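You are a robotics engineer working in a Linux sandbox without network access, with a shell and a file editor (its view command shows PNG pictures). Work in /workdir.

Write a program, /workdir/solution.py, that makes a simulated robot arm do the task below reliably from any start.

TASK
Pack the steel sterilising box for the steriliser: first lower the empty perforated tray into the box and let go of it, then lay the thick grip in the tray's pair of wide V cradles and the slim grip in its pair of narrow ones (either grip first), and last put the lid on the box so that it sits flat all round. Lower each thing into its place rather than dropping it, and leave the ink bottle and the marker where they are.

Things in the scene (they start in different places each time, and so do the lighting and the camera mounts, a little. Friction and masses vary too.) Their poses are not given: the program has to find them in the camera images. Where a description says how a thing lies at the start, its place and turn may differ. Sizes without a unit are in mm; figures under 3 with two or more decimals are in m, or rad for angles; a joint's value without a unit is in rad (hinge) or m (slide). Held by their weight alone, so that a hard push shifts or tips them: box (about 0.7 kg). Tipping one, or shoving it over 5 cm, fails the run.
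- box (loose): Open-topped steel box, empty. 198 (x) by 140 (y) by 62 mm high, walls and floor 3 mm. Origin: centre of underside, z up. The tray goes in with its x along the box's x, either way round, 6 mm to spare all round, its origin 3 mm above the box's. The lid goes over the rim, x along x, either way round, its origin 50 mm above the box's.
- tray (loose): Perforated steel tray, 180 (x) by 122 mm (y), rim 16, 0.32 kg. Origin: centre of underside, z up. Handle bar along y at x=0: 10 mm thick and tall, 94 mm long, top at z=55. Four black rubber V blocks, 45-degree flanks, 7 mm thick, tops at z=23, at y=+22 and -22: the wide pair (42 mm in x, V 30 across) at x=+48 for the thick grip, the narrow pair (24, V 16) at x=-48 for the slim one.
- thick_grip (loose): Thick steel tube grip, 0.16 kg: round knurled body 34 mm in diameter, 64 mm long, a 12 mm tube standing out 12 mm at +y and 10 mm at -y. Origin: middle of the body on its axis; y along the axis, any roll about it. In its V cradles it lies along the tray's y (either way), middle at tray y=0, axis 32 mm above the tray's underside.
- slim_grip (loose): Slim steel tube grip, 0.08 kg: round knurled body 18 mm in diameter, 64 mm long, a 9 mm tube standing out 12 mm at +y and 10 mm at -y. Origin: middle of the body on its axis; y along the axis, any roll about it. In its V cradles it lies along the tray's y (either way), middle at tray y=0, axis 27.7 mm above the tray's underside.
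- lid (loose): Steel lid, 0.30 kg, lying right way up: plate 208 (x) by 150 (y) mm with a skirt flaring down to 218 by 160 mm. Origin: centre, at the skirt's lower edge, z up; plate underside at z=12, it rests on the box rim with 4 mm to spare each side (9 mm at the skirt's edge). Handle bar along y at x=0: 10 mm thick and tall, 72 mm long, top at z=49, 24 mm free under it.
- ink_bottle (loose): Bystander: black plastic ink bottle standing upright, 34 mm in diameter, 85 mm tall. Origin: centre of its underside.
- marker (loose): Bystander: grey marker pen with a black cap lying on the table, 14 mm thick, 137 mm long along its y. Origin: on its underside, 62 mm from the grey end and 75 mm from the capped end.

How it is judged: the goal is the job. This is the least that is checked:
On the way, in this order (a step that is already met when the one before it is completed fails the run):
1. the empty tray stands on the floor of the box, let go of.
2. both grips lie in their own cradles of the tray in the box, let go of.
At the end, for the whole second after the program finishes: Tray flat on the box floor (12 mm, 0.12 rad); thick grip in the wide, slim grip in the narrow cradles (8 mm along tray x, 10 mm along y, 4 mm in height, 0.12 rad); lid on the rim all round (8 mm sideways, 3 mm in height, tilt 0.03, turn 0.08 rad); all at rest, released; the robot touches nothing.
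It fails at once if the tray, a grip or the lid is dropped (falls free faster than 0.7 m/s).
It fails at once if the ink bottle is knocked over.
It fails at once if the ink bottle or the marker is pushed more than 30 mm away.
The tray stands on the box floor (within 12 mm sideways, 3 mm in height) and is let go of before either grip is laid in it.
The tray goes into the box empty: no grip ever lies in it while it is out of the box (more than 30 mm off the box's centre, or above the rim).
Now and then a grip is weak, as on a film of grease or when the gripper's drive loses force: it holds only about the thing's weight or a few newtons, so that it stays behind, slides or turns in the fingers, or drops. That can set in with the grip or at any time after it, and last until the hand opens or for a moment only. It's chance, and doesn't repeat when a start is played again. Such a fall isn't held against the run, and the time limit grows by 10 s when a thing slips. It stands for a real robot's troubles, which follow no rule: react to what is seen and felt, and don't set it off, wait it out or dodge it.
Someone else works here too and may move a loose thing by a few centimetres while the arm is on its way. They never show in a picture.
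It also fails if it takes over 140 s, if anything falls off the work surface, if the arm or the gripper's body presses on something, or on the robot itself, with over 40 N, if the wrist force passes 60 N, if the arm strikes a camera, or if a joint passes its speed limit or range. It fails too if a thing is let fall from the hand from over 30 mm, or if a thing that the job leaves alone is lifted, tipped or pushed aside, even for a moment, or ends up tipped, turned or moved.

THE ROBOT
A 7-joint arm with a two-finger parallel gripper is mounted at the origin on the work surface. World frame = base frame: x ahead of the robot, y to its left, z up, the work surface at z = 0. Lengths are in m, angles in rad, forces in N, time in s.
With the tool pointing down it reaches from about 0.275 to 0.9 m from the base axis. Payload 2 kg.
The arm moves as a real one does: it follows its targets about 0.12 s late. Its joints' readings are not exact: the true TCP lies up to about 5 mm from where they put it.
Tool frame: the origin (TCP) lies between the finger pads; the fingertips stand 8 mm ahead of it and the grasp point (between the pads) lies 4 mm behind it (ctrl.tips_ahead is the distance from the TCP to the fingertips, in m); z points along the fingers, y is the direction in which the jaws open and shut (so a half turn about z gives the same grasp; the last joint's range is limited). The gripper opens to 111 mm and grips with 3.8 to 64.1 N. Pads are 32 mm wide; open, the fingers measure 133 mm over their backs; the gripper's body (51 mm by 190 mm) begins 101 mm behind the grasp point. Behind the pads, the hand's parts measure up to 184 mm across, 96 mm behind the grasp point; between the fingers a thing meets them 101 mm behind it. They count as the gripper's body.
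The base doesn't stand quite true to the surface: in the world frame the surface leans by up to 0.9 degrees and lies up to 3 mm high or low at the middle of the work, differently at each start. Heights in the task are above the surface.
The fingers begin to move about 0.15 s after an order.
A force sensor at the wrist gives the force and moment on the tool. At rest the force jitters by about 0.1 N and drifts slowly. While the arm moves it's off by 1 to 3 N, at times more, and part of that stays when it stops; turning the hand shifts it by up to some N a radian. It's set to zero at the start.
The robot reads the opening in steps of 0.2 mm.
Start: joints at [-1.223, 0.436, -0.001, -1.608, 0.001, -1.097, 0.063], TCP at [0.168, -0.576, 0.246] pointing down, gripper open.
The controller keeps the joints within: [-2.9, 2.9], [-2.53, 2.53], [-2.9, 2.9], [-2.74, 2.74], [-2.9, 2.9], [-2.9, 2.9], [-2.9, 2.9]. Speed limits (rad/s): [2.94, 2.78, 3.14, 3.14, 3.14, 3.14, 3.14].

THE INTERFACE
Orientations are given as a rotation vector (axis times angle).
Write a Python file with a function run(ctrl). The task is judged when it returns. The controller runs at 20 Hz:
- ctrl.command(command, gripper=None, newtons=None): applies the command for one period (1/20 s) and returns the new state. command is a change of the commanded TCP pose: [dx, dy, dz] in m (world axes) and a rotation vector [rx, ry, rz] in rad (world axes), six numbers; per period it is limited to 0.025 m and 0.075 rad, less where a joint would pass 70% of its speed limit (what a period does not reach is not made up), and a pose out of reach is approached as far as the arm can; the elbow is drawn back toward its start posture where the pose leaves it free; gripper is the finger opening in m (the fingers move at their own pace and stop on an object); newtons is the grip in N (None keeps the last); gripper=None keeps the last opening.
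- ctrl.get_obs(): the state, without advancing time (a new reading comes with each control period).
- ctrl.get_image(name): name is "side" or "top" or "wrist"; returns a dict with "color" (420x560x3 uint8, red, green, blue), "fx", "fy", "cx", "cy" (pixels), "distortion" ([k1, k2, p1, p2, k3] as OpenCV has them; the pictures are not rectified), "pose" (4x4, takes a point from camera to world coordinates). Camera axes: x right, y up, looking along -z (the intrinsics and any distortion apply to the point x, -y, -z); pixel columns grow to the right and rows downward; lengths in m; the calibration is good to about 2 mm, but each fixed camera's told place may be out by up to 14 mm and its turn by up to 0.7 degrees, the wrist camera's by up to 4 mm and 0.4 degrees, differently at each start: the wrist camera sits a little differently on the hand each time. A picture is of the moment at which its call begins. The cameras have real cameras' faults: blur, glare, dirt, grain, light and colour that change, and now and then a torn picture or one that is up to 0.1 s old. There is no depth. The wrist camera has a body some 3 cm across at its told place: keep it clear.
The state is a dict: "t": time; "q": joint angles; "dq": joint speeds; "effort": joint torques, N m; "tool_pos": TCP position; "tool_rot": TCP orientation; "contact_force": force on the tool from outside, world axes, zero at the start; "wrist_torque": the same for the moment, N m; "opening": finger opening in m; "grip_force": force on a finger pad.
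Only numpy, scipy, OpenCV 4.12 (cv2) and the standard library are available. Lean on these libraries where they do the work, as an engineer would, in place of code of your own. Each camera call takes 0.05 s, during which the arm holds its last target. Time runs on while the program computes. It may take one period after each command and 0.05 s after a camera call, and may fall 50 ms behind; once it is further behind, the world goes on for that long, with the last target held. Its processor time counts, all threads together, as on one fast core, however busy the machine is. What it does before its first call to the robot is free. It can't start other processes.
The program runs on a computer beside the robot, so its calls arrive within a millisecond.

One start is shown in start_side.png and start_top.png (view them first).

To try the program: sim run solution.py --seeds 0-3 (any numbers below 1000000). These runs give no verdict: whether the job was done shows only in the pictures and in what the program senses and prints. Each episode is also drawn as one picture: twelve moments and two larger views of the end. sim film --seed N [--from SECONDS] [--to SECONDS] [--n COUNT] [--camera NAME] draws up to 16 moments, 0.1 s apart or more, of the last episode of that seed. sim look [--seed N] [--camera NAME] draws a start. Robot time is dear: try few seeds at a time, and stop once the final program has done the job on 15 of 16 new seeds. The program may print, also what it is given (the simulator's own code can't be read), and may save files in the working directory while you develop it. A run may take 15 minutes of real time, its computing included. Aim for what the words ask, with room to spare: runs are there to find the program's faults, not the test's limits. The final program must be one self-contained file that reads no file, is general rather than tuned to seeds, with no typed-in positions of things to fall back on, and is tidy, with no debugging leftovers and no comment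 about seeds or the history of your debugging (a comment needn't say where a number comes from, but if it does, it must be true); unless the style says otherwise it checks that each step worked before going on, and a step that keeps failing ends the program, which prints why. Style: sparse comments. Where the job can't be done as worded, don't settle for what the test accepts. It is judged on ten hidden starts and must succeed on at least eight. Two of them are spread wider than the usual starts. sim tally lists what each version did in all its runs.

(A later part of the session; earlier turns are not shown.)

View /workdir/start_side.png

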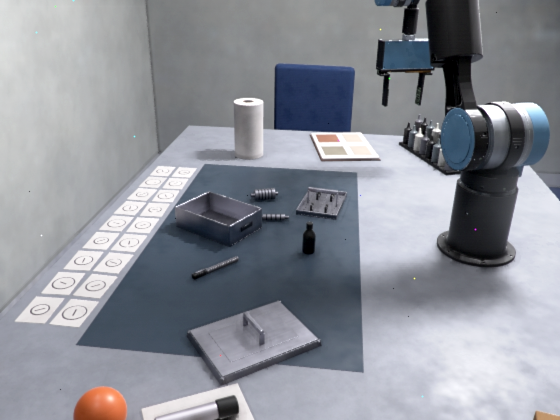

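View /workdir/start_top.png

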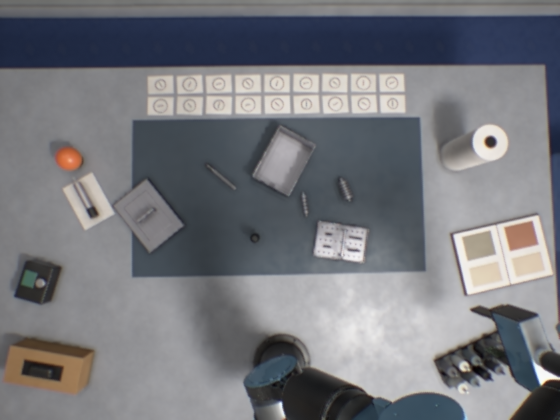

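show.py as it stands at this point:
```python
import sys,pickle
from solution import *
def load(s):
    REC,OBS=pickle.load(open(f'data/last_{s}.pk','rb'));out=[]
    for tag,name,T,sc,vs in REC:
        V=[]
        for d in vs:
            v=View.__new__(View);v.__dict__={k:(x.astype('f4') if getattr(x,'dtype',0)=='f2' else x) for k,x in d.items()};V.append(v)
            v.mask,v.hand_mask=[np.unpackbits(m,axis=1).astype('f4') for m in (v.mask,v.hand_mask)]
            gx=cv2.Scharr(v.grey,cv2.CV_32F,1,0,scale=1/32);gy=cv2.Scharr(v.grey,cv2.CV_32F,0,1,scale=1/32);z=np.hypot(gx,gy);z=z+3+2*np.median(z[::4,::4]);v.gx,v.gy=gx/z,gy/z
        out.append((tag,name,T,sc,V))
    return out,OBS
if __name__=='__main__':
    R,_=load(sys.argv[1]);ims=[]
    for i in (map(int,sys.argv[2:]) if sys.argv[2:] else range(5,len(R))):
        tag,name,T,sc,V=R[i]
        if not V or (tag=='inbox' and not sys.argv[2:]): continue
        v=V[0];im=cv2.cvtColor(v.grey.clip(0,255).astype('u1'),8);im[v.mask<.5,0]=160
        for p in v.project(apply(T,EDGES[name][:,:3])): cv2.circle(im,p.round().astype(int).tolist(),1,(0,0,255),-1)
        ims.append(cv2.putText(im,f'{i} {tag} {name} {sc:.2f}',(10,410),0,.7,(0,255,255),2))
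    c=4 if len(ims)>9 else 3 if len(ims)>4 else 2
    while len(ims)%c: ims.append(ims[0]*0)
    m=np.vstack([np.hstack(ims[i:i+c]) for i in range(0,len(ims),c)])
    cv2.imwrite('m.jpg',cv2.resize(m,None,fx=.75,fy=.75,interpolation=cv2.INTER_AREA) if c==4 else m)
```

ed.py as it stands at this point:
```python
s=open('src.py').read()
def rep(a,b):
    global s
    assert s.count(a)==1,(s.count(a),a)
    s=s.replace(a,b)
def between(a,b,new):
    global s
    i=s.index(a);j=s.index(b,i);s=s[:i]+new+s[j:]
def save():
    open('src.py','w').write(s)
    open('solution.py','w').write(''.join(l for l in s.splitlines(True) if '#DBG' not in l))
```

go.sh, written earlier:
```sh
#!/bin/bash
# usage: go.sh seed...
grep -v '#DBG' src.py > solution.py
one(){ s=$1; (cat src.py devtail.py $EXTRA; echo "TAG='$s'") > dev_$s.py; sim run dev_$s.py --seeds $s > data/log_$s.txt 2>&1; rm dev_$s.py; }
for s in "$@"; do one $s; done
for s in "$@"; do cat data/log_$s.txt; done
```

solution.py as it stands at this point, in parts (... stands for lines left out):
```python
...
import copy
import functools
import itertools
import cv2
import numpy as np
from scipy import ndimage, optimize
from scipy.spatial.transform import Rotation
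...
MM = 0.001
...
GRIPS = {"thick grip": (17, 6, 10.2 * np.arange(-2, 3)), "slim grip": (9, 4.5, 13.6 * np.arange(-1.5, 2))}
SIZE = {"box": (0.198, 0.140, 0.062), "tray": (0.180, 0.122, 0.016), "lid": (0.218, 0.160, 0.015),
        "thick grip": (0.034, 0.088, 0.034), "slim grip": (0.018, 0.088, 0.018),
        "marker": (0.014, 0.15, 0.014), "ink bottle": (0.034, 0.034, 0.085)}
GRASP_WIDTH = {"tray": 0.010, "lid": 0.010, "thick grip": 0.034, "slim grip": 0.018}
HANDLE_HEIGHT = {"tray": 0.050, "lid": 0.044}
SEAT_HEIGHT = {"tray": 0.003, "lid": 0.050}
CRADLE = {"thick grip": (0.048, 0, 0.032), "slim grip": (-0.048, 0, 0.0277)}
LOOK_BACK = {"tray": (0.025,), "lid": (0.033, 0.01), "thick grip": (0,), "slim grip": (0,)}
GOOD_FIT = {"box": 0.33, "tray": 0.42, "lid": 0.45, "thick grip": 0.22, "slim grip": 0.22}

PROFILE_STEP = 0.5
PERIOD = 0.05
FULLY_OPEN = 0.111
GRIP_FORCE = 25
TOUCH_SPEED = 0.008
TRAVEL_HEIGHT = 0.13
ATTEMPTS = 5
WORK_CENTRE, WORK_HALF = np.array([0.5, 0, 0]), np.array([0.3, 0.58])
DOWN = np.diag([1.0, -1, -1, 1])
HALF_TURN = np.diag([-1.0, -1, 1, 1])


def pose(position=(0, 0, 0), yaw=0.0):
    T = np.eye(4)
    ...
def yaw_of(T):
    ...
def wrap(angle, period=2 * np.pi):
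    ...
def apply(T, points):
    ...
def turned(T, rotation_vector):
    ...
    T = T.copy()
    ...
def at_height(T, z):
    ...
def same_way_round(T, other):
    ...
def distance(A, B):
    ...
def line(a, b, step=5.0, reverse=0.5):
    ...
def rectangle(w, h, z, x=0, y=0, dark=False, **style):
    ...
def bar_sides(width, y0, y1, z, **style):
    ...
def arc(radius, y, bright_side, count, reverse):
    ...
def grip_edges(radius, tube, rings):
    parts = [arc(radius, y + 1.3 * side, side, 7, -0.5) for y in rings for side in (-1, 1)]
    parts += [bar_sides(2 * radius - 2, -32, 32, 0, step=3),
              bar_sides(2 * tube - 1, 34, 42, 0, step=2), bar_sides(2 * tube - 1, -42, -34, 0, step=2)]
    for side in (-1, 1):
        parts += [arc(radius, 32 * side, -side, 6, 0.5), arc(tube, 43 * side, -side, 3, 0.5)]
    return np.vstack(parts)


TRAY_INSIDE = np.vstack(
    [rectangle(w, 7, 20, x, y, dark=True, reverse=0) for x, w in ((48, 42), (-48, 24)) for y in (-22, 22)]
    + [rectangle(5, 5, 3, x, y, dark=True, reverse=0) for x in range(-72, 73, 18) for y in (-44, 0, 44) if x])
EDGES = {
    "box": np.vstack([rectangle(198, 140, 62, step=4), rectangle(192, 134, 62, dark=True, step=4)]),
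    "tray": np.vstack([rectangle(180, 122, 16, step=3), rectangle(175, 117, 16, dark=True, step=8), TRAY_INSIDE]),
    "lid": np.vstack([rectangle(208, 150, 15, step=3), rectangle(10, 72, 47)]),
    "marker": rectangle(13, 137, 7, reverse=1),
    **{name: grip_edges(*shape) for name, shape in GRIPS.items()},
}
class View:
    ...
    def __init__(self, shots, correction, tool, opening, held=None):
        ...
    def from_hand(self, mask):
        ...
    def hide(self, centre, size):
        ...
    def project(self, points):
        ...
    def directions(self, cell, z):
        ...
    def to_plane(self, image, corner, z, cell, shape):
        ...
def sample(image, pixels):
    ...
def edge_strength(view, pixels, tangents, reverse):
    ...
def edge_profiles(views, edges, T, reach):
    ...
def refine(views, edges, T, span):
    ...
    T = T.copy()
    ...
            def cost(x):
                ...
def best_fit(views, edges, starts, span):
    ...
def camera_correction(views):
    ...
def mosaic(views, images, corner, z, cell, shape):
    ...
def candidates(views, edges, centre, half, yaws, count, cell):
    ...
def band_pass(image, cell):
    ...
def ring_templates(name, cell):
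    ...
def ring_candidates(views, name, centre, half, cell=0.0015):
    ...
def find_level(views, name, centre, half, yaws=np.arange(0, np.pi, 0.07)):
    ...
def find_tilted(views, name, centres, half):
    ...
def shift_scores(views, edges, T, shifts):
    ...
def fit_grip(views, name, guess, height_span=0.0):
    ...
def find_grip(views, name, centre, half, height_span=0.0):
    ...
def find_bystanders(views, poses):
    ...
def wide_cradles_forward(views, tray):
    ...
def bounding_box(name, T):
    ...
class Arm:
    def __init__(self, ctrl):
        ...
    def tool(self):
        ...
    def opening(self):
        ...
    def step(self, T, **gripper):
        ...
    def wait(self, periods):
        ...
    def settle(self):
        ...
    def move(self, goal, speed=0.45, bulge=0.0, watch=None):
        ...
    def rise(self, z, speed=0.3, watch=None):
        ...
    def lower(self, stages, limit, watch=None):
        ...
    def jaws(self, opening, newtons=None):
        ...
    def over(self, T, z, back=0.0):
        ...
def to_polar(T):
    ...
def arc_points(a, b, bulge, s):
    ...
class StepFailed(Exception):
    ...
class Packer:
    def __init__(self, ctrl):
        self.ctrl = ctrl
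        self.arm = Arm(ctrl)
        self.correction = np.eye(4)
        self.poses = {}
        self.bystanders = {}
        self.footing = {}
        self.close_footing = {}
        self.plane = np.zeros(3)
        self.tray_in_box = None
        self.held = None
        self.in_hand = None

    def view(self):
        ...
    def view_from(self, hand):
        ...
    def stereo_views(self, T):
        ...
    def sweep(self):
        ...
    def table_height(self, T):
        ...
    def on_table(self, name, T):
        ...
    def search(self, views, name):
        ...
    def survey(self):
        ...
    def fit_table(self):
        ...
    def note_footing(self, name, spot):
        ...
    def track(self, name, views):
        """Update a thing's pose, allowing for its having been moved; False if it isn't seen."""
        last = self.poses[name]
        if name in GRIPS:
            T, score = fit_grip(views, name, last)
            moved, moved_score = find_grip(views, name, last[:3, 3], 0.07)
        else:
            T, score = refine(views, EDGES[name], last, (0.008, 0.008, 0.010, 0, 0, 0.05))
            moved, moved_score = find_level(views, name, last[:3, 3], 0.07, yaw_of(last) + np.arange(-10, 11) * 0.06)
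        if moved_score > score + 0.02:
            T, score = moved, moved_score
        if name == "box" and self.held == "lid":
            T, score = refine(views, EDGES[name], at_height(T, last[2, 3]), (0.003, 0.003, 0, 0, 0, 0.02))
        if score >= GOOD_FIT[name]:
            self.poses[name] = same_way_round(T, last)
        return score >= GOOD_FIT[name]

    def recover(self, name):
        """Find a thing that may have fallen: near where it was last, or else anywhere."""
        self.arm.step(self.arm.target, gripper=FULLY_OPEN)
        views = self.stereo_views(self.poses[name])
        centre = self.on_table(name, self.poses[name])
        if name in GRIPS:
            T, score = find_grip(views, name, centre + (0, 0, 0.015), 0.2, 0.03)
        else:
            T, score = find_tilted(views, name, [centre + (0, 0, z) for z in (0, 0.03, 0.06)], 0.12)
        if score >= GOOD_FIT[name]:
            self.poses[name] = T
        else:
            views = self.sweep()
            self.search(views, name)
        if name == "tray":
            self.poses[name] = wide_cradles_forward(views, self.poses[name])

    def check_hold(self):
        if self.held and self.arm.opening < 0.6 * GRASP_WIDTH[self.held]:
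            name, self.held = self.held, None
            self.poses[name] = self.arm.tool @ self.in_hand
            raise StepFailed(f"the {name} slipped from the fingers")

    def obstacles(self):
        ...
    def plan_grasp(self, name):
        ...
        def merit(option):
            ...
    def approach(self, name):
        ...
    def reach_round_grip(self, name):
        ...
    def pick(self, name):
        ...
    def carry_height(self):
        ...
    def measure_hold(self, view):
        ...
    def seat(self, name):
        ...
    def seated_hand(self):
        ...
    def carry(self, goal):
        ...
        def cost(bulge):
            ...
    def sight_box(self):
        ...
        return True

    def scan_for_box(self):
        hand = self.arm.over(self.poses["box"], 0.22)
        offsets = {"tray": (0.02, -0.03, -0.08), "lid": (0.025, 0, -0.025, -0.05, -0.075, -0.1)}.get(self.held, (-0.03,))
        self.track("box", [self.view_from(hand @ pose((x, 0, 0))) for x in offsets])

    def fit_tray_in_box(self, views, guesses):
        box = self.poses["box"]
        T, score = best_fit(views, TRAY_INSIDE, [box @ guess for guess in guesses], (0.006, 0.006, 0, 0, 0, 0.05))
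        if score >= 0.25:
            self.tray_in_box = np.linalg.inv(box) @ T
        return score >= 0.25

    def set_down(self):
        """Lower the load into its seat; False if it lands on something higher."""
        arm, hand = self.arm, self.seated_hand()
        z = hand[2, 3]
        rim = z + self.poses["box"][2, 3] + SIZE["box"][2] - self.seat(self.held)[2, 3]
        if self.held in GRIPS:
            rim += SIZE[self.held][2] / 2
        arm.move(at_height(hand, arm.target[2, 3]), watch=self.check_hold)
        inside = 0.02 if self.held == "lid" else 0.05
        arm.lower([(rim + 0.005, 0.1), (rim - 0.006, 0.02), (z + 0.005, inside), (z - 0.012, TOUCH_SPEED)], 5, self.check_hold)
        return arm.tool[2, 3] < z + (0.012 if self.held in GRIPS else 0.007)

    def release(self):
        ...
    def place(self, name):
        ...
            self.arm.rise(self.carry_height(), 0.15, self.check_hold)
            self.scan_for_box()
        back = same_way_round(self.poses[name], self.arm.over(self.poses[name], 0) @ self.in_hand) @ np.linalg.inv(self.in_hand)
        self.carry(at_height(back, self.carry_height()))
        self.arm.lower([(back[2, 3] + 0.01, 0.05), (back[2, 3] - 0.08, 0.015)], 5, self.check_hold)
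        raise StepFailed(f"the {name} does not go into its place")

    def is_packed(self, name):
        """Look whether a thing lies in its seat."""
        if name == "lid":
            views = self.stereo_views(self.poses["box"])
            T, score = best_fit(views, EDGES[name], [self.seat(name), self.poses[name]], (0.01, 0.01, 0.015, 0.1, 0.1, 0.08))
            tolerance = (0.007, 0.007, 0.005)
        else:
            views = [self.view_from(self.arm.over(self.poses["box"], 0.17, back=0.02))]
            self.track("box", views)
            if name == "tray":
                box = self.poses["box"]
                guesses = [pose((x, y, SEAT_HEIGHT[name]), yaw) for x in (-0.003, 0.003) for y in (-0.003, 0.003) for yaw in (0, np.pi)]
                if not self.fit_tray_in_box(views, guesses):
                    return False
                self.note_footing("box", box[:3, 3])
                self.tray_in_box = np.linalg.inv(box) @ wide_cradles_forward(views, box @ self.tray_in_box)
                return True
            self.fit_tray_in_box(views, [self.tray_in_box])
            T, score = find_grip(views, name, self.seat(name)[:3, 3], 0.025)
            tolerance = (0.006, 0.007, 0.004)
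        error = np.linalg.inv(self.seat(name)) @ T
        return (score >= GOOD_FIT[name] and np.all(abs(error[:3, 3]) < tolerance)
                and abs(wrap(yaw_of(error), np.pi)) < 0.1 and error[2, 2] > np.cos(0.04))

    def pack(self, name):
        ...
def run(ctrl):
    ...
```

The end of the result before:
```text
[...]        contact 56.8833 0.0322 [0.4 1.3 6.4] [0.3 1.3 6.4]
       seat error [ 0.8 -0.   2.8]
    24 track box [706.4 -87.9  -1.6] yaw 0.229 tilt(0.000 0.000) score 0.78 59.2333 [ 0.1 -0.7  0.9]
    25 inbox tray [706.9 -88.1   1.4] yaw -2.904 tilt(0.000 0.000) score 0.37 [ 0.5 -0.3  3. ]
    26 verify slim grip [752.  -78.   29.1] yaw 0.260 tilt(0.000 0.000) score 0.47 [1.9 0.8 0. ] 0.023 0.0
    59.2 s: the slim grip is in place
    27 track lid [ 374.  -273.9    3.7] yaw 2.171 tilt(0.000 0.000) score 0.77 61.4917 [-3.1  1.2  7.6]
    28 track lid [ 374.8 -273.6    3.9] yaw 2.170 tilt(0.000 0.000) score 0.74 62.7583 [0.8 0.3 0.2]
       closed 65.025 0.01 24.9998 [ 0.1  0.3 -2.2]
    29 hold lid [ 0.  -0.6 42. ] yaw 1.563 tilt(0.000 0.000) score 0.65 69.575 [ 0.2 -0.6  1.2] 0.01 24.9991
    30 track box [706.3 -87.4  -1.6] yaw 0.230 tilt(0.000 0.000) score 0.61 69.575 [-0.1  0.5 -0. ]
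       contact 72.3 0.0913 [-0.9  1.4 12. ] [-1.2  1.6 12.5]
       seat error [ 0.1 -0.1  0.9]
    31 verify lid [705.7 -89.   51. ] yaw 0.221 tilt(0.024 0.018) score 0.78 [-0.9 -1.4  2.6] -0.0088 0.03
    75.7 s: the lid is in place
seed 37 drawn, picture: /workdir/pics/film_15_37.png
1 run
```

```bash
cd /workdir; python3 - <<'E'
from show import *
np.set_printoptions(linewidth=200,precision=1,suppress=True)
R,O=load(0)
for a,b in ((35.6,36.6),(42.0,44.2)):
  for o,c in O:
    if a<o['t']<b: print(round(o['t'],2),round(o['tool_pos'][2]*1000,2),round(c[2]*1000,2),o['contact_force'],round(o['opening']*1000,1),round(o['grip_force'],1))
  print()
E
sim film --seed 0 --from 41.8 --to 44.6 --n 8 --camera wrist
```

```text
35.62 12.5 1.42 [-0.6 -0.  -0.1] 53.9 0.0
35.67 15.49 0.0 [-0.8 -0.   0.1] 53.9 0.0
35.73 18.37 0.0 [-0.8  0.2  0.5] 53.9 0.0
35.77 20.23 0.0 [-0.3 -0.2  0.3] 53.9 0.0
35.83 20.91 0.0 [-1.   0.   0.2] 47.8 0.0
35.88 20.92 0.0 [-2.7  2.1  0.4] 36.0 0.1
35.92 20.9 0.0 [-1.   0.4  3.5] 33.6 25.0
35.98 20.86 0.0 [-0.8  1.1  8.2] 33.6 25.0
36.02 20.85 0.0 [-1.   1.3  9.1] 33.6 25.0
36.08 20.86 0.0 [-0.8  1.2  7.8] 33.6 25.0
36.12 20.88 0.74 [-0.6  1.   7. ] 33.6 25.0
36.17 20.88 2.21 [-0.3  0.8  5.7] 33.6 25.0
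36.23 21.0 3.62 [-0.5 -0.3 -2. ] 33.6 25.0
36.27 21.91 4.94 [-1.1 -0.1 -2.2] 33.6 25.0
36.33 24.32 6.14 [-1.  -0.3 -2.8] 33.6 25.0
36.38 28.65 7.19 [-1.1 -0.2 -2.4] 33.6 25.0
36.42 34.84 8.06 [-1.6  0.2 -2.6] 33.6 25.0
36.48 42.44 8.73 [-0.  -0.1 -2.1] 33.6 25.0
36.52 50.92 9.19 [ 0.5 -0.8 -1.8] 33.6 25.0
36.58 59.94 9.42 [-0.6  0.2 -1.8] 33.6 25.0

42.02 41.23 -0.4 [-0.5 -0.8 -1.8] 33.6 24.3
42.07 40.86 -0.4 [-0.5 -0.6 -1.4] 33.6 24.3
42.12 40.46 -0.4 [-0.7 -1.  -1.6] 33.6 24.3
42.17 40.03 -0.4 [-0.6 -1.1 -1.5] 33.6 24.3
42.22 39.57 -0.4 [-0.5 -0.6 -1.4] 33.6 24.3
42.27 39.1 -0.4 [-0.6 -1.  -1.3] 33.6 24.3
42.32 38.63 -0.4 [-0.7 -1.2 -1.5] 33.6 24.3
42.37 38.21 -0.4 [ 0.1 -1.6  0.3] 33.6 24.3
42.42 37.83 -0.4 [-0.2 -1.6 -0.3] 33.6 24.3
42.47 37.52 -0.4 [-0.1 -1.5  2.3] 33.6 24.3
42.52 37.27 -0.4 [-0.3 -1.1  2.7] 33.6 24.3
42.57 36.97 -0.4 [-0.8 -1.3  2.5] 33.6 24.3
42.62 36.58 -0.4 [-0.4 -1.1  2.5] 33.6 24.3
42.67 36.13 -0.4 [-0.3 -1.3  2.5] 33.6 24.3
42.72 35.67 -0.4 [-0.3 -1.1  2.4] 33.6 24.3
42.77 35.2 -0.4 [-0.1 -1.1  2.5] 33.6 24.3
42.82 34.76 -0.4 [ 0.1 -0.8  2.2] 33.6 24.3
42.87 34.31 -0.4 [ 0.  -1.   2.5] 33.6 24.3
42.92 33.89 -0.4 [-0.3 -1.3  2.4] 33.6 24.3
42.97 33.48 -0.4 [-0.2 -1.   2.5] 33.6 24.3
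43.02 33.07 -0.4 [-0.4 -1.1  2.5] 33.6 24.3
43.07 32.68 -0.4 [-0.3 -1.2  2.5] 33.6 24.3
43.12 32.28 -0.4 [-0.4 -1.4  2.7] 33.6 24.3
43.17 31.87 -0.4 [ 0.  -1.2  2.5] 33.6 24.3
43.22 31.47 -0.4 [-0.2 -1.3  2.7] 33.6 24.3
43.27 31.07 -0.4 [-0.2 -1.2  2.5] 33.6 24.3
43.32 30.67 -0.4 [-0.2 -1.2  2.6] 33.6 24.3
43.37 30.27 -0.4 [-0.2 -1.   2.3] 33.6 24.3
43.42 29.86 -0.4 [-0.2 -1.2  2.2] 33.6 24.3
43.47 29.46 -0.4 [ 0.  -1.2  2.2] 33.6 24.3
43.52 29.06 -0.4 [-0.2 -1.1  2.3] 33.6 24.3
43.57 28.66 -0.4 [-0.2 -1.3  2.5] 33.6 24.3
43.62 28.25 -0.4 [ 0.1 -1.3  2.6] 33.6 24.3
43.67 27.86 -0.4 [-0.1 -1.5  2.6] 33.6 24.3
43.72 27.47 -0.4 [-0.5 -1.5  2.3] 33.6 24.3
43.77 27.22 -0.4 [-1.2  0.2 11.1] 33.6 25.0
43.82 27.19 1.85 [-2.5  1.8 13.3] 33.6 25.0
43.87 27.23 0.0 [-1.9  0.3  9.8] 33.6 25.0
43.92 27.26 0.0 [-1.3 -0.1  6.7] 33.6 25.0
43.97 27.28 0.0 [-1.3 -0.3  5.8] 33.6 25.0
44.02 27.3 0.0 [-1.  -1.   4.7] 33.6 25.0
44.07 27.31 0.0 [-0.6 -1.   3.5] 33.6 25.0
44.12 27.27 0.0 [-0.9 -0.9  0.2] 39.8 0.0
44.17 27.27 0.0 [-0.8 -0.6 -0.1] 45.0 0.0

picture: /workdir/pics/part_0_0.png
```

```bash
cd /workdir; python3 - <<'E'
from ed import *
rep('rectangle(208, 150, 15, step=3)','rectangle(208.5, 150.5, 15, step=3)')
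rep('"box": 0.33,','"box": 0.48,')
rep('(z - 0.012, TOUCH_SPEED)], 5,','(z - 0.012, TOUCH_SPEED)], 3.5,')
rep('''        if score >= GOOD_FIT[name]:
            self.poses[name] = same_way_round(T, last)
        return score >= GOOD_FIT[name]
''','''        in_shadow = self.held in ("tray", "lid")
        seen = score >= GOOD_FIT[name] * (0.7 if in_shadow else 1)
        if seen:
            self.poses[name] = same_way_round(T, last)
        return seen
''')
rep('''        if name == "box" and self.held == "lid":
            T, score = refine(views, EDGES[name], at_height(T, last[2, 3]), (0.003, 0.003, 0, 0, 0, 0.02))
''','''        if name == "box" and (self.held == "lid" or abs(T[2, 3] - self.table_height(T)) > 0.01):
            T, score = refine(views, EDGES[name], at_height(T, last[2, 3]), (0.003, 0.003, 0, 0, 0, 0.02))
''')
between('    def fit_tray_in_box','    def set_down','''    def fit_tray_in_box(self, views, guesses, least=0.3):
        box = self.poses["box"]
        T, score = best_fit(views, TRAY_INSIDE, [box @ guess for guess in guesses], (0.005, 0.005, 0, 0, 0, 0.05))
        log('inbox', 'tray', T, score, views, (np.linalg.inv(box) @ T)[:3, 3] * 1000) #DBG
        if score >= least:
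            self.tray_in_box = np.linalg.inv(box) @ T
        return score >= least

''')
rep('''            raise StepFailed(f"the {name} slipped''','''            self.deadline += 10
            raise StepFailed(f"the {name} slipped''')
rep('''        self.in_hand = None
''','''        self.in_hand = None
        self.deadline = TIME_LIMIT
''')
rep('ATTEMPTS = 5\n','ATTEMPTS = 4\nTIME_LIMIT = 140\nRETRY_TIME = 18\n')
import ed
ed.s=ed.s[:ed.s.index('    def is_packed')]+'''    def sits_right(self, name, views):
        seat = self.seat(name)
        if name == "lid":
            T, score = best_fit(views, EDGES[name], [seat, self.poses[name]], (0.01, 0.01, 0.015, 0.1, 0.1, 0.08))
        else:
            T, score = fit_grip(views, name, seat)
        error = np.linalg.inv(seat) @ T
        log('verify', name, T, score, views, error[:3, 3] * 1000, wrap(yaw_of(error), np.pi), np.arccos(min(error[2, 2], 1))) #DBG
        return (score >= max(GOOD_FIT[name], 0.28) and np.all(abs(error[:3, 3]) < (0.007, 0.007, 0.005))
                and abs(wrap(yaw_of(error), np.pi)) < 0.1 and error[2, 2] > np.cos(0.045))

    def inspect(self, names):
        """Look into the box; returns those of the named things that lie in their seats."""
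        if "lid" in names:
            return {"lid"} if self.sits_right("lid", self.stereo_views(self.poses["box"])) else set()
        self.arm.step(self.arm.target, gripper=FULLY_OPEN)
        views = [self.view_from(self.arm.over(self.poses["box"], 0.17, back=0.02))]
        self.track("box", views)
        if "tray" not in names:
            self.fit_tray_in_box(views, [self.tray_in_box])
            return {name for name in names if self.sits_right(name, views)}
        box = self.poses["box"]
        guesses = [pose((x, y, SEAT_HEIGHT["tray"]), yaw)
                   for x in (-0.003, 0.003) for y in (-0.003, 0.003) for yaw in (0, np.pi)]
        if not self.fit_tray_in_box(views, guesses, GOOD_FIT["tray"]):
            return set()
        self.note_footing("box", box[:3, 3])
        self.tray_in_box = np.linalg.inv(box) @ wide_cradles_forward(views, box @ self.tray_in_box)
        return {"tray"}

    def attempt(self, name, again):
        try:
            if again:
                self.recover(name)
            elif name in GRIPS:
                self.poses[name][:3, 3] = self.on_table(name, self.poses[name])
            self.pick(name)
            self.place(name)
        except StepFailed as failure:
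            self.say(failure)
            self.release()

    def pack(self):
        packed, attempts = set(), dict.fromkeys(ORDER, 0)
        while name := next((name for name in ORDER if name not in packed), None):
            if attempts[name] == ATTEMPTS:
                raise StepFailed(f"the {name} is not in place after {ATTEMPTS} attempts")
            if attempts[name] and self.arm.obs["t"] > self.deadline - RETRY_TIME:
                raise StepFailed(f"the {name} is not in place and there is no time to try again")
            self.attempt(name, again=attempts[name] > 0)
            attempts[name] += 1
            if np.linalg.norm((self.poses[name] - self.poses["box"])[:2, 3]) < 0.12:
                # A grip that went astray may have unseated the other.
                doubtful = {name} | (packed & set(GRIPS) if name in GRIPS else set())
                packed = (packed - doubtful) | self.inspect(doubtful)
                self.say(f"the {name} is {'in' if name in packed else 'not in'} place")

    def say(self, message):
        print(f"{self.arm.obs['t']:.1f} s: {message}")


def run(ctrl):
    packer = Packer(ctrl)
    try:
        packer.survey()
        packer.pack()
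    except StepFailed as failure:
        packer.say(f"stopped, {failure}")
'''
rep('ATTEMPTS = 4\n','ORDER = ("tray", "thick grip", "slim grip", "lid")\nATTEMPTS = 4\n')
save()
E
cat > inj_box.py <<'E'

_place=Packer.place
_rng=np.random.default_rng()
def place(self,name):
    if name in ('tray','slim grip','lid'):
        a=_rng.uniform(0,6.28);d=_rng.uniform(.015,.045);y=_rng.uniform(-.2,.2)
        print('INJECT box belief',name,round(d*np.cos(a),3),round(d*np.sin(a),3),round(y,2))
        self.poses['box']=self.poses['box']@pose((d*np.cos(a),d*np.sin(a),0),y)
    _place(self,name)
Packer.place=place
E
cat > inj_drop.py <<'E'

_ch=Packer.check_hold
ST={'n':0}
def check_hold(self):
    n=self.held
    if n in DROP and ST['n']==0:
        d=np.linalg.norm((self.arm.tool-self.seat(n))[:2,3])
        if DROP[n]>5 or (d<DROP[n] and self.arm.tool[2,3]>.1):
            print('INJECT drop',n,self.arm.obs['t']); del DROP[n]; ST['n']=7; ST['o']=self.arm.opening+.006
    _ch(self)
Packer.check_hold=check_hold
_cmd=Spy.command
def command(s,c,**k):
    if ST['n']:
        ST['n']-=1; k=dict(gripper=ST['o'] if ST['n'] else 0.0)
    return _cmd(s,c,**k)
Spy.command=command
E
EXTRA=inj_box.py ./go.sh 40 | grep -v -E "search|flip|closed|inbox"
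echo "DROP={'tray':.12,'slim grip':.2,'lid':9}" > d.py; EXTRA="inj_drop.py d.py" ./go.sh 42 | grep -v -E "flip|closed|inbox"
```

```text
seed 40: ran (94.03 s, 5.68 s of it while the program computed)
  peaks (forces smoothed over 0.04 s; joint_speed as a share of its limit): {'wrist_N': 24.74, 'joint_speed': 0.35}
  printed:
    correction [ 3.8 -1.6 -0.9]
    5 track tray [571.7  37.6   0.2] yaw -0.166 tilt(0.000 0.000) score 0.78 14.2 [-1.1  0.2  2.6]
    6 track tray [571.7  38.   -0.2] yaw -0.167 tilt(0.000 0.000) score 0.74 15.65 [ 0.   0.4 -0.4]
    INJECT box belief tray -0.018 -0.02 -0.02
    7 hold tray [ 0.5 -0.1 47.1] yaw 1.575 tilt(0.000 0.000) score 0.67 20.7417 [ 0.4 -0.1  0.2] 0.01 25.0003
    8 track box [415.8 324.3  -1.1] yaw 2.595 tilt(0.000 0.000) score 0.80 20.7417 [-26.2  -9.   -1.2]
    9 track box [416.2 323.7  -2.4] yaw 2.598 tilt(0.000 0.000) score 0.77 23.7 [-25.8  -9.7  -2.5]
    10 hold tray [ 0.  -0.1 47.2] yaw 1.576 tilt(0.000 0.000) score 0.60 24.8667 [-0.5  0.   0.1] 0.01 25.0001
    11 track box [415.8 324.3  -1.8] yaw 2.596 tilt(0.000 0.000) score 0.73 24.8667 [-0.4  0.6  0.6]
       contact 28.6833 0.0493 [-0.8  0.3  7.8] [-1.4 -0.4  8.1]
       seat error [0.1 0.1 0.7]
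    12 track box [415.9 324.   -1.1] yaw 2.595 tilt(0.000 0.000) score 0.79 30.9333 [ 0.1 -0.3  0.6]
    30.9 s: the tray is in place
    14 track thick grip [456.9 148.1  16.6] yaw 2.444 tilt(0.000 0.000) score 0.42 32.5583 [ 0.1 -4.6  0. ]
    15 track thick grip [456.8 148.5  16.6] yaw 2.438 tilt(0.000 0.000) score 0.43 33.95 [-0.1  0.3  0. ]
       contact 36.8417 0.0098 [-1.4  0.7 20. ] [-1.5  0.9 20. ]
       touch error 2.2639
    16 hold thick grip [1.3 0.5 1.7] yaw -1.569 tilt(0.000 0.000) score 0.53 39.9917 [1.7 0.5 0. ] 0.0336 24.9999
    17 track box [416.3 324.5  -1.4] yaw 2.597 tilt(0.000 0.000) score 0.83 39.9917 [ 0.4  0.5 -0.3]
       contact 42.8167 0.0409 [-0.6 -0.8 11.4] [-0.3 -0.8 11.2]
       seat error [0.2 0.1 5.6]
    19 track box [415.9 324.   -1. ] yaw 2.595 tilt(0.000 0.000) score 0.79 45.1667 [-0.4 -0.4  0.4]
    21 verify thick grip [455.5 297.2  34. ] yaw -0.543 tilt(0.000 0.000) score 0.45 [-0.  -2.3  0. ] 0.0047 0.0
    45.2 s: the thick grip is in place
    22 track slim grip [ 622.8 -311.1   10.9] yaw 2.999 tilt(0.000 0.000) score 0.46 49.1417 [1.5 1.3 0. ]
    23 track slim grip [ 623.2 -311.2   10.9] yaw 2.987 tilt(0.000 0.000) score 0.44 50.4917 [ 0.4 -0.1  0. ]
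       contact 53.1333 0.0114 [-0.5  1.2  6.9] [-0.5  1.1  7.3]
       touch error 1.459
    INJECT box belief slim grip -0.044 -0.001 0.17
    24 hold slim grip [ 0.2 -0.1  0.7] yaw 1.571 tilt(0.000 0.000) score 0.47 58.9333 [ 0.2 -0.1  0. ] 0.0175 24.9972
    25 track box [415.6 324.5  -1. ] yaw 2.595 tilt(0.000 0.000) score 0.75 58.9333 [-38.7  22.3   0.1]
    26 track box [416.4 324.3  -2.6] yaw 2.597 tilt(0.000 0.000) score 0.81 60.2 [-37.9  22.1  -1.6]
    27 hold slim grip [ 0.3 -0.9  0.7] yaw 1.569 tilt(0.000 0.000) score 0.52 61.6333 [ 0.1 -0.8  0. ] 0.0175 24.9975
    28 track box [415.2 324.3  -0.9] yaw 2.597 tilt(0.000 0.000) score 0.74 61.6333 [-1.2 -0.1  1.7]
       contact 64.875 0.0327 [-1.9  0.7  7.9] [-1.9  0.5  7.9]
       seat error [-0.2 -0.2  2.2]
    30 track box [415.8 324.   -1.1] yaw 2.595 tilt(0.000 0.000) score 0.79 67.275 [ 0.6 -0.3 -0.2]
    32 verify thick grip [456.2 297.1  33.9] yaw -0.540 tilt(0.000 0.000) score 0.44 [-0.1 -1.8  0. ] 0.0071 0.0
    33 verify slim grip [376.7 347.   29.6] yaw -0.537 tilt(0.000 0.000) score 0.50 [ 2.  -0.6  0. ] 0.0105 0.0
    67.3 s: the slim grip is in place
    34 track lid [ 422.1 -347.7    4.2] yaw 1.415 tilt(0.000 0.000) score 0.78 70.5083 [-0.5 -2.   1.7]
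    35 track lid [ 422.3 -347.8    4.1] yaw 1.416 tilt(0.000 0.000) score 0.75 71.8083 [ 0.1 -0.  -0.1]
    INJECT box belief lid -0.031 -0.022 -0.13
    36 hold lid [ 0.8  0.4 41.8] yaw -1.575 tilt(0.000 0.000) score 0.64 79.025 [0.5 0.4 1.2] 0.01 24.9999
    37 track box [416.4 344.   -1.1] yaw 2.424 tilt(0.000 0.000) score 0.09 79.025 [-37.3  17.    0. ]
    38 track box [416.3 323.8  -1.1] yaw 2.593 tilt(0.000 0.000) score 0.74 84.2417 [-37.4  -3.1   0. ]
    39 hold lid [ 0.4  0.7 42.3] yaw -1.574 tilt(0.000 0.000) score 0.60 86.25 [-0.4  0.3  0.4] 0.01 25.0001
    40 track box [415.8 324.1  -1.1] yaw 2.595 tilt(0.000 0.000) score 0.73 86.25 [-0.4  0.3  0. ]
       contact 89.125 0.0902 [-0.9 -0.2  5.5] [-1.3 -0.6  5.5]
       seat error [-0.  -0.  -1.3]
    41 verify lid [415.4 323.5  49.6] yaw 2.590 tilt(-0.012 0.013) score 0.77 [0.  0.7 0.7] -0.0053 0.0171
    92.6 s: the lid is in place
seed 40 drawn, picture: /workdir/pics/film_16_40.png
1 run
seed 42: stopped at 140.01 s: out of time (140.01 s, 10.69 s of it while the program computed)
  peaks (forces smoothed over 0.04 s; joint_speed as a share of its limit): {'wrist_N': 30.51, 'joint_speed': 0.37}
  printed:
    correction [ 2.1 -1.7  2.4]
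    0 search box [702.  -17.7  -3.3] yaw 0.220 tilt(0.000 0.000) score 0.73
    1 search tray [486.1 352.8   1.4] yaw 2.358 tilt(0.000 0.000) score 0.66
    2 search lid [ 515.  -378.1   -6. ] yaw 2.347 tilt(0.000 0.000) score 0.77
    3 search thick grip [ 489.  -157.    13.9] yaw 2.163 tilt(0.000 0.000) score 0.41
    4 search slim grip [689.6 126.8   0.1] yaw 1.276 tilt(0.000 0.000) score 0.38
    5 track tray [483.6 353.    4.4] yaw 2.357 tilt(0.000 0.000) score 0.72 13.9083 [-2.5  0.2  3. ]
    6 track tray [483.  352.8   3.8] yaw 2.358 tilt(0.000 0.000) score 0.69 15.3417 [-0.6 -0.1 -0.6]
    INJECT drop tray 20.5333
    21.1 s: the tray slipped from the fingers
    7 track box [700.  -15.7   1.1] yaw 0.220 tilt(0.000 0.000) score 0.75 23.0333 [-2.   2.   4.4]
    23.0 s: the tray is not in place
    9 recover tray [698.6 -12.9  73.6] yaw -2.926 tilt(-0.055 -0.026) score 0.37 25.5083
    10 search tray [658.4 323.5   0.6] yaw 0.021 tilt(0.000 0.000) score 0.70
    11 track tray [655.1 325.8   3.9] yaw 0.020 tilt(0.000 0.000) score 0.73 41.7083 [-3.3  2.3  3.3]
    12 track tray [654.9 325.6   4. ] yaw 0.022 tilt(0.000 0.000) score 0.70 43.15 [-0.1 -0.2  0.1]
    13 hold tray [-0.7  0.1 48.1] yaw 1.570 tilt(0.000 0.000) score 0.56 48.4583 [-0.7  0.1  0.5] 0.01 24.9999
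    14 track box [701.2 -16.3   1.9] yaw 0.240 tilt(0.000 0.000) score 0.50 48.4583 [ 1.2 -0.6  0.8]
       contact 52.5583 0.0518 [-1.1  0.9  8.2] [-0.9 -0.3  8.1]
       seat error [ 0.1 -0.1 -1.3]
    15 track box [700.  -14.4   0.4] yaw 0.221 tilt(0.000 0.000) score 0.74 54.6583 [-1.2  1.9 -1.5]
    54.7 s: the tray is in place
    17 track thick grip [ 488.7 -157.5   16.4] yaw 2.203 tilt(0.000 0.000) score 0.42 56.7917 [-0.3 -0.5  0. ]
    18 track thick grip [ 486.6 -154.4   16.4] yaw 2.130 tilt(0.000 0.000) score 0.43 58.1833 [-2.1  3.1  0. ]
       contact 61.2583 0.0097 [-1.   2.  21.7] [-0.8  2.  22.1]
       touch error 2.411
    19 hold thick grip [ 0.9 -0.5  2.3] yaw -1.581 tilt(0.000 0.000) score 0.44 65.0583 [ 1.  -0.5  0. ] 0.0336 24.7768
    20 track box [699.8 -13.9  -0.1] yaw 0.221 tilt(0.000 0.000) score 0.72 65.0583 [-0.2  0.5 -0.5]
       contact 68.1417 0.0408 [-0.1  0.5  4.6] [0.1 0.6 4.4]
       seat error [-0.1 -0.1  3.6]
    22 track box [700.1 -14.6   0.6] yaw 0.221 tilt(0.000 0.000) score 0.75 70.4917 [ 0.3 -0.7  0.7]
    24 verify thick grip [746.8  -6.4  35.6] yaw 0.214 tilt(0.000 0.000) score 0.48 [-2.  -0.9  0. ] -0.028 0.0
    70.5 s: the thick grip is in place
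    25 track slim grip [700.4 131.6  10.4] yaw 1.145 tilt(0.000 0.000) score 0.04 74.0 [10.8  4.8  0. ]
    74.0 s: the slim grip is not where it was
    26 recover slim grip [677.1 253.9  13. ] yaw 1.576 tilt(0.000 0.000) score 0.41 77.35
    27 track slim grip [675.  254.9  13. ] yaw 1.588 tilt(0.000 0.000) score 0.46 79.25 [-2.1  1.   0. ]
    28 track slim grip [674.6 255.3  13. ] yaw 1.586 tilt(0.000 0.000) score 0.45 80.525 [-0.4  0.4  0. ]
       contact 83.2 0.0135 [-2.5  0.3 12.3] [-2.9 -0.  12.7]
       touch error 1.5418
    INJECT drop slim grip 85.65
    86.2 s: the slim grip slipped from the fingers
    29 track box [700.  -15.7   1. ] yaw 0.221 tilt(0.000 0.000) score 0.75 88.3 [-0.1 -1.1  0.4]
    31 verify thick grip [747.2  -7.4  36. ] yaw 0.222 tilt(0.000 0.000) score 0.43 [-1.5 -1.6  0. ] -0.028 0.0
    32 verify slim grip [665.3 -37.   31.7] yaw 0.125 tilt(0.000 0.000) score 0.12 [  7.8 -10.1   0. ] -0.1244 0.0
    88.3 s: the slim grip is not in place
    33 recover slim grip [623.9  56.8  10.8] yaw 1.474 tilt(0.000 0.000) score 0.42 90.8833
    34 track slim grip [623.8  58.7  10.8] yaw 1.479 tilt(0.000 0.000) score 0.40 93.0167 [-0.2  2.   0. ]
    35 track slim grip [623.3  58.7  10.8] yaw 1.482 tilt(0.000 0.000) score 0.43 94.4417 [-0.5 -0.1  0. ]
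       contact 95.6333 0.073 [-3.4  3.9 30.7] [-3.4  3.9 31.1]
       touch error 63.4947
    95.8 s: the fingers met something above the slim grip
    36 track box [700.5 -18.7   1.1] yaw 0.256 tilt(0.000 0.000) score 0.74 98.7833 [ 0.5 -3.   0.1]
    38 verify thick grip [747.6  -8.7  36.1] yaw 0.256 tilt(0.000 0.000) score 0.44 [-1.4 -1.6  0. ] -0.028 0.0
    39 verify slim grip [666.6 -41.3  31.8] yaw 0.164 tilt(0.000 0.000) score 0.12 [  7.8 -10.2   0. ] -0.12 0.0
    98.8 s: the slim grip is not in place
    40 recover slim grip [624.3  57.1   9.2] yaw 1.476 tilt(0.000 0.000) score 0.49 102.2
    41 track slim grip [623.2  58.    9.2] yaw 1.472 tilt(0.000 0.000) score 0.48 103.7833 [-1.1  0.8  0. ]
    42 track slim grip [622.7  58.    9.2] yaw 1.473 tilt(0.000 0.000) score 0.45 105.0667 [-0.5  0.1  0. ]
       contact 108.9333 0.0118 [-2.   0.4 10.3] [-2.   0.5 10.3]
       touch error 3.5754
    43 hold slim grip [18.9 -0.2  0.9] yaw -1.571 tilt(0.000 0.000) score 0.43 112.5333 [ 0.2 -0.2  0. ] 0.0175 24.874
    44 track box [700.5 -19.   -0.1] yaw 0.256 tilt(0.000 0.000) score 0.73 112.5333 [-0.1 -0.3 -1.2]
       contact 115.6 0.0368 [-1.2  0.4  6.1] [-0.9 -0.2  6.1]
       seat error [ 0.1 -0.1  5.2]
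    46 track box [700.9 -18.5   0.9] yaw 0.256 tilt(0.000 0.000) score 0.76 117.8 [0.4 0.5 0.9]
    48 verify thick grip [752.2  -9.2  35.9] yaw 0.275 tilt(0.000 0.000) score 0.44 [-1.7 -1.8  0. ] 0.0098 0.0
    49 verify slim grip [659.4 -33.6  31.6] yaw 0.280 tilt(0.000 0.000) score 0.41 [-1.7 -1.1  0. ] 0.0149 0.0
    117.8 s: the slim grip is in place
    50 track lid [ 513.  -375.7   -1.8] yaw 2.348 tilt(0.000 0.000) score 0.74 120.0833 [-2.   2.4  4.2]
    51 track lid [ 513.4 -375.3   -1.5] yaw 2.344 tilt(0.000 0.000) score 0.66 121.45 [0.5 0.4 0.4]
    INJECT drop lid 123.75
    124.3 s: the lid slipped from the fingers
    52 recover lid [ 512.2 -376.1   -0.8] yaw 2.343 tilt(-0.001 0.013) score 0.79 127.6
    53 track lid [ 512.7 -375.2   -1.7] yaw 2.343 tilt(-0.001 0.013) score 0.74 129.7583 [ 0.6  0.9 -0.9]
    54 track lid [ 513.  -374.5   -1.5] yaw 2.343 tilt(-0.001 0.013) score 0.67 131.1167 [0.2 0.7 0.2]
    55 hold lid [ 0.4  0.4 42.6] yaw 1.577 tilt(0.000 0.000) score 0.65 137.875 [0.5 0.4 1.7] 0.01 24.9993
    56 track box [701.1 -18.3   0.9] yaw 0.255 tilt(0.000 0.000) score 0.63 137.875 [0.2 0.2 0. ]
seed 42 drawn, picture: /workdir/pics/film_17_42.png
1 run
```

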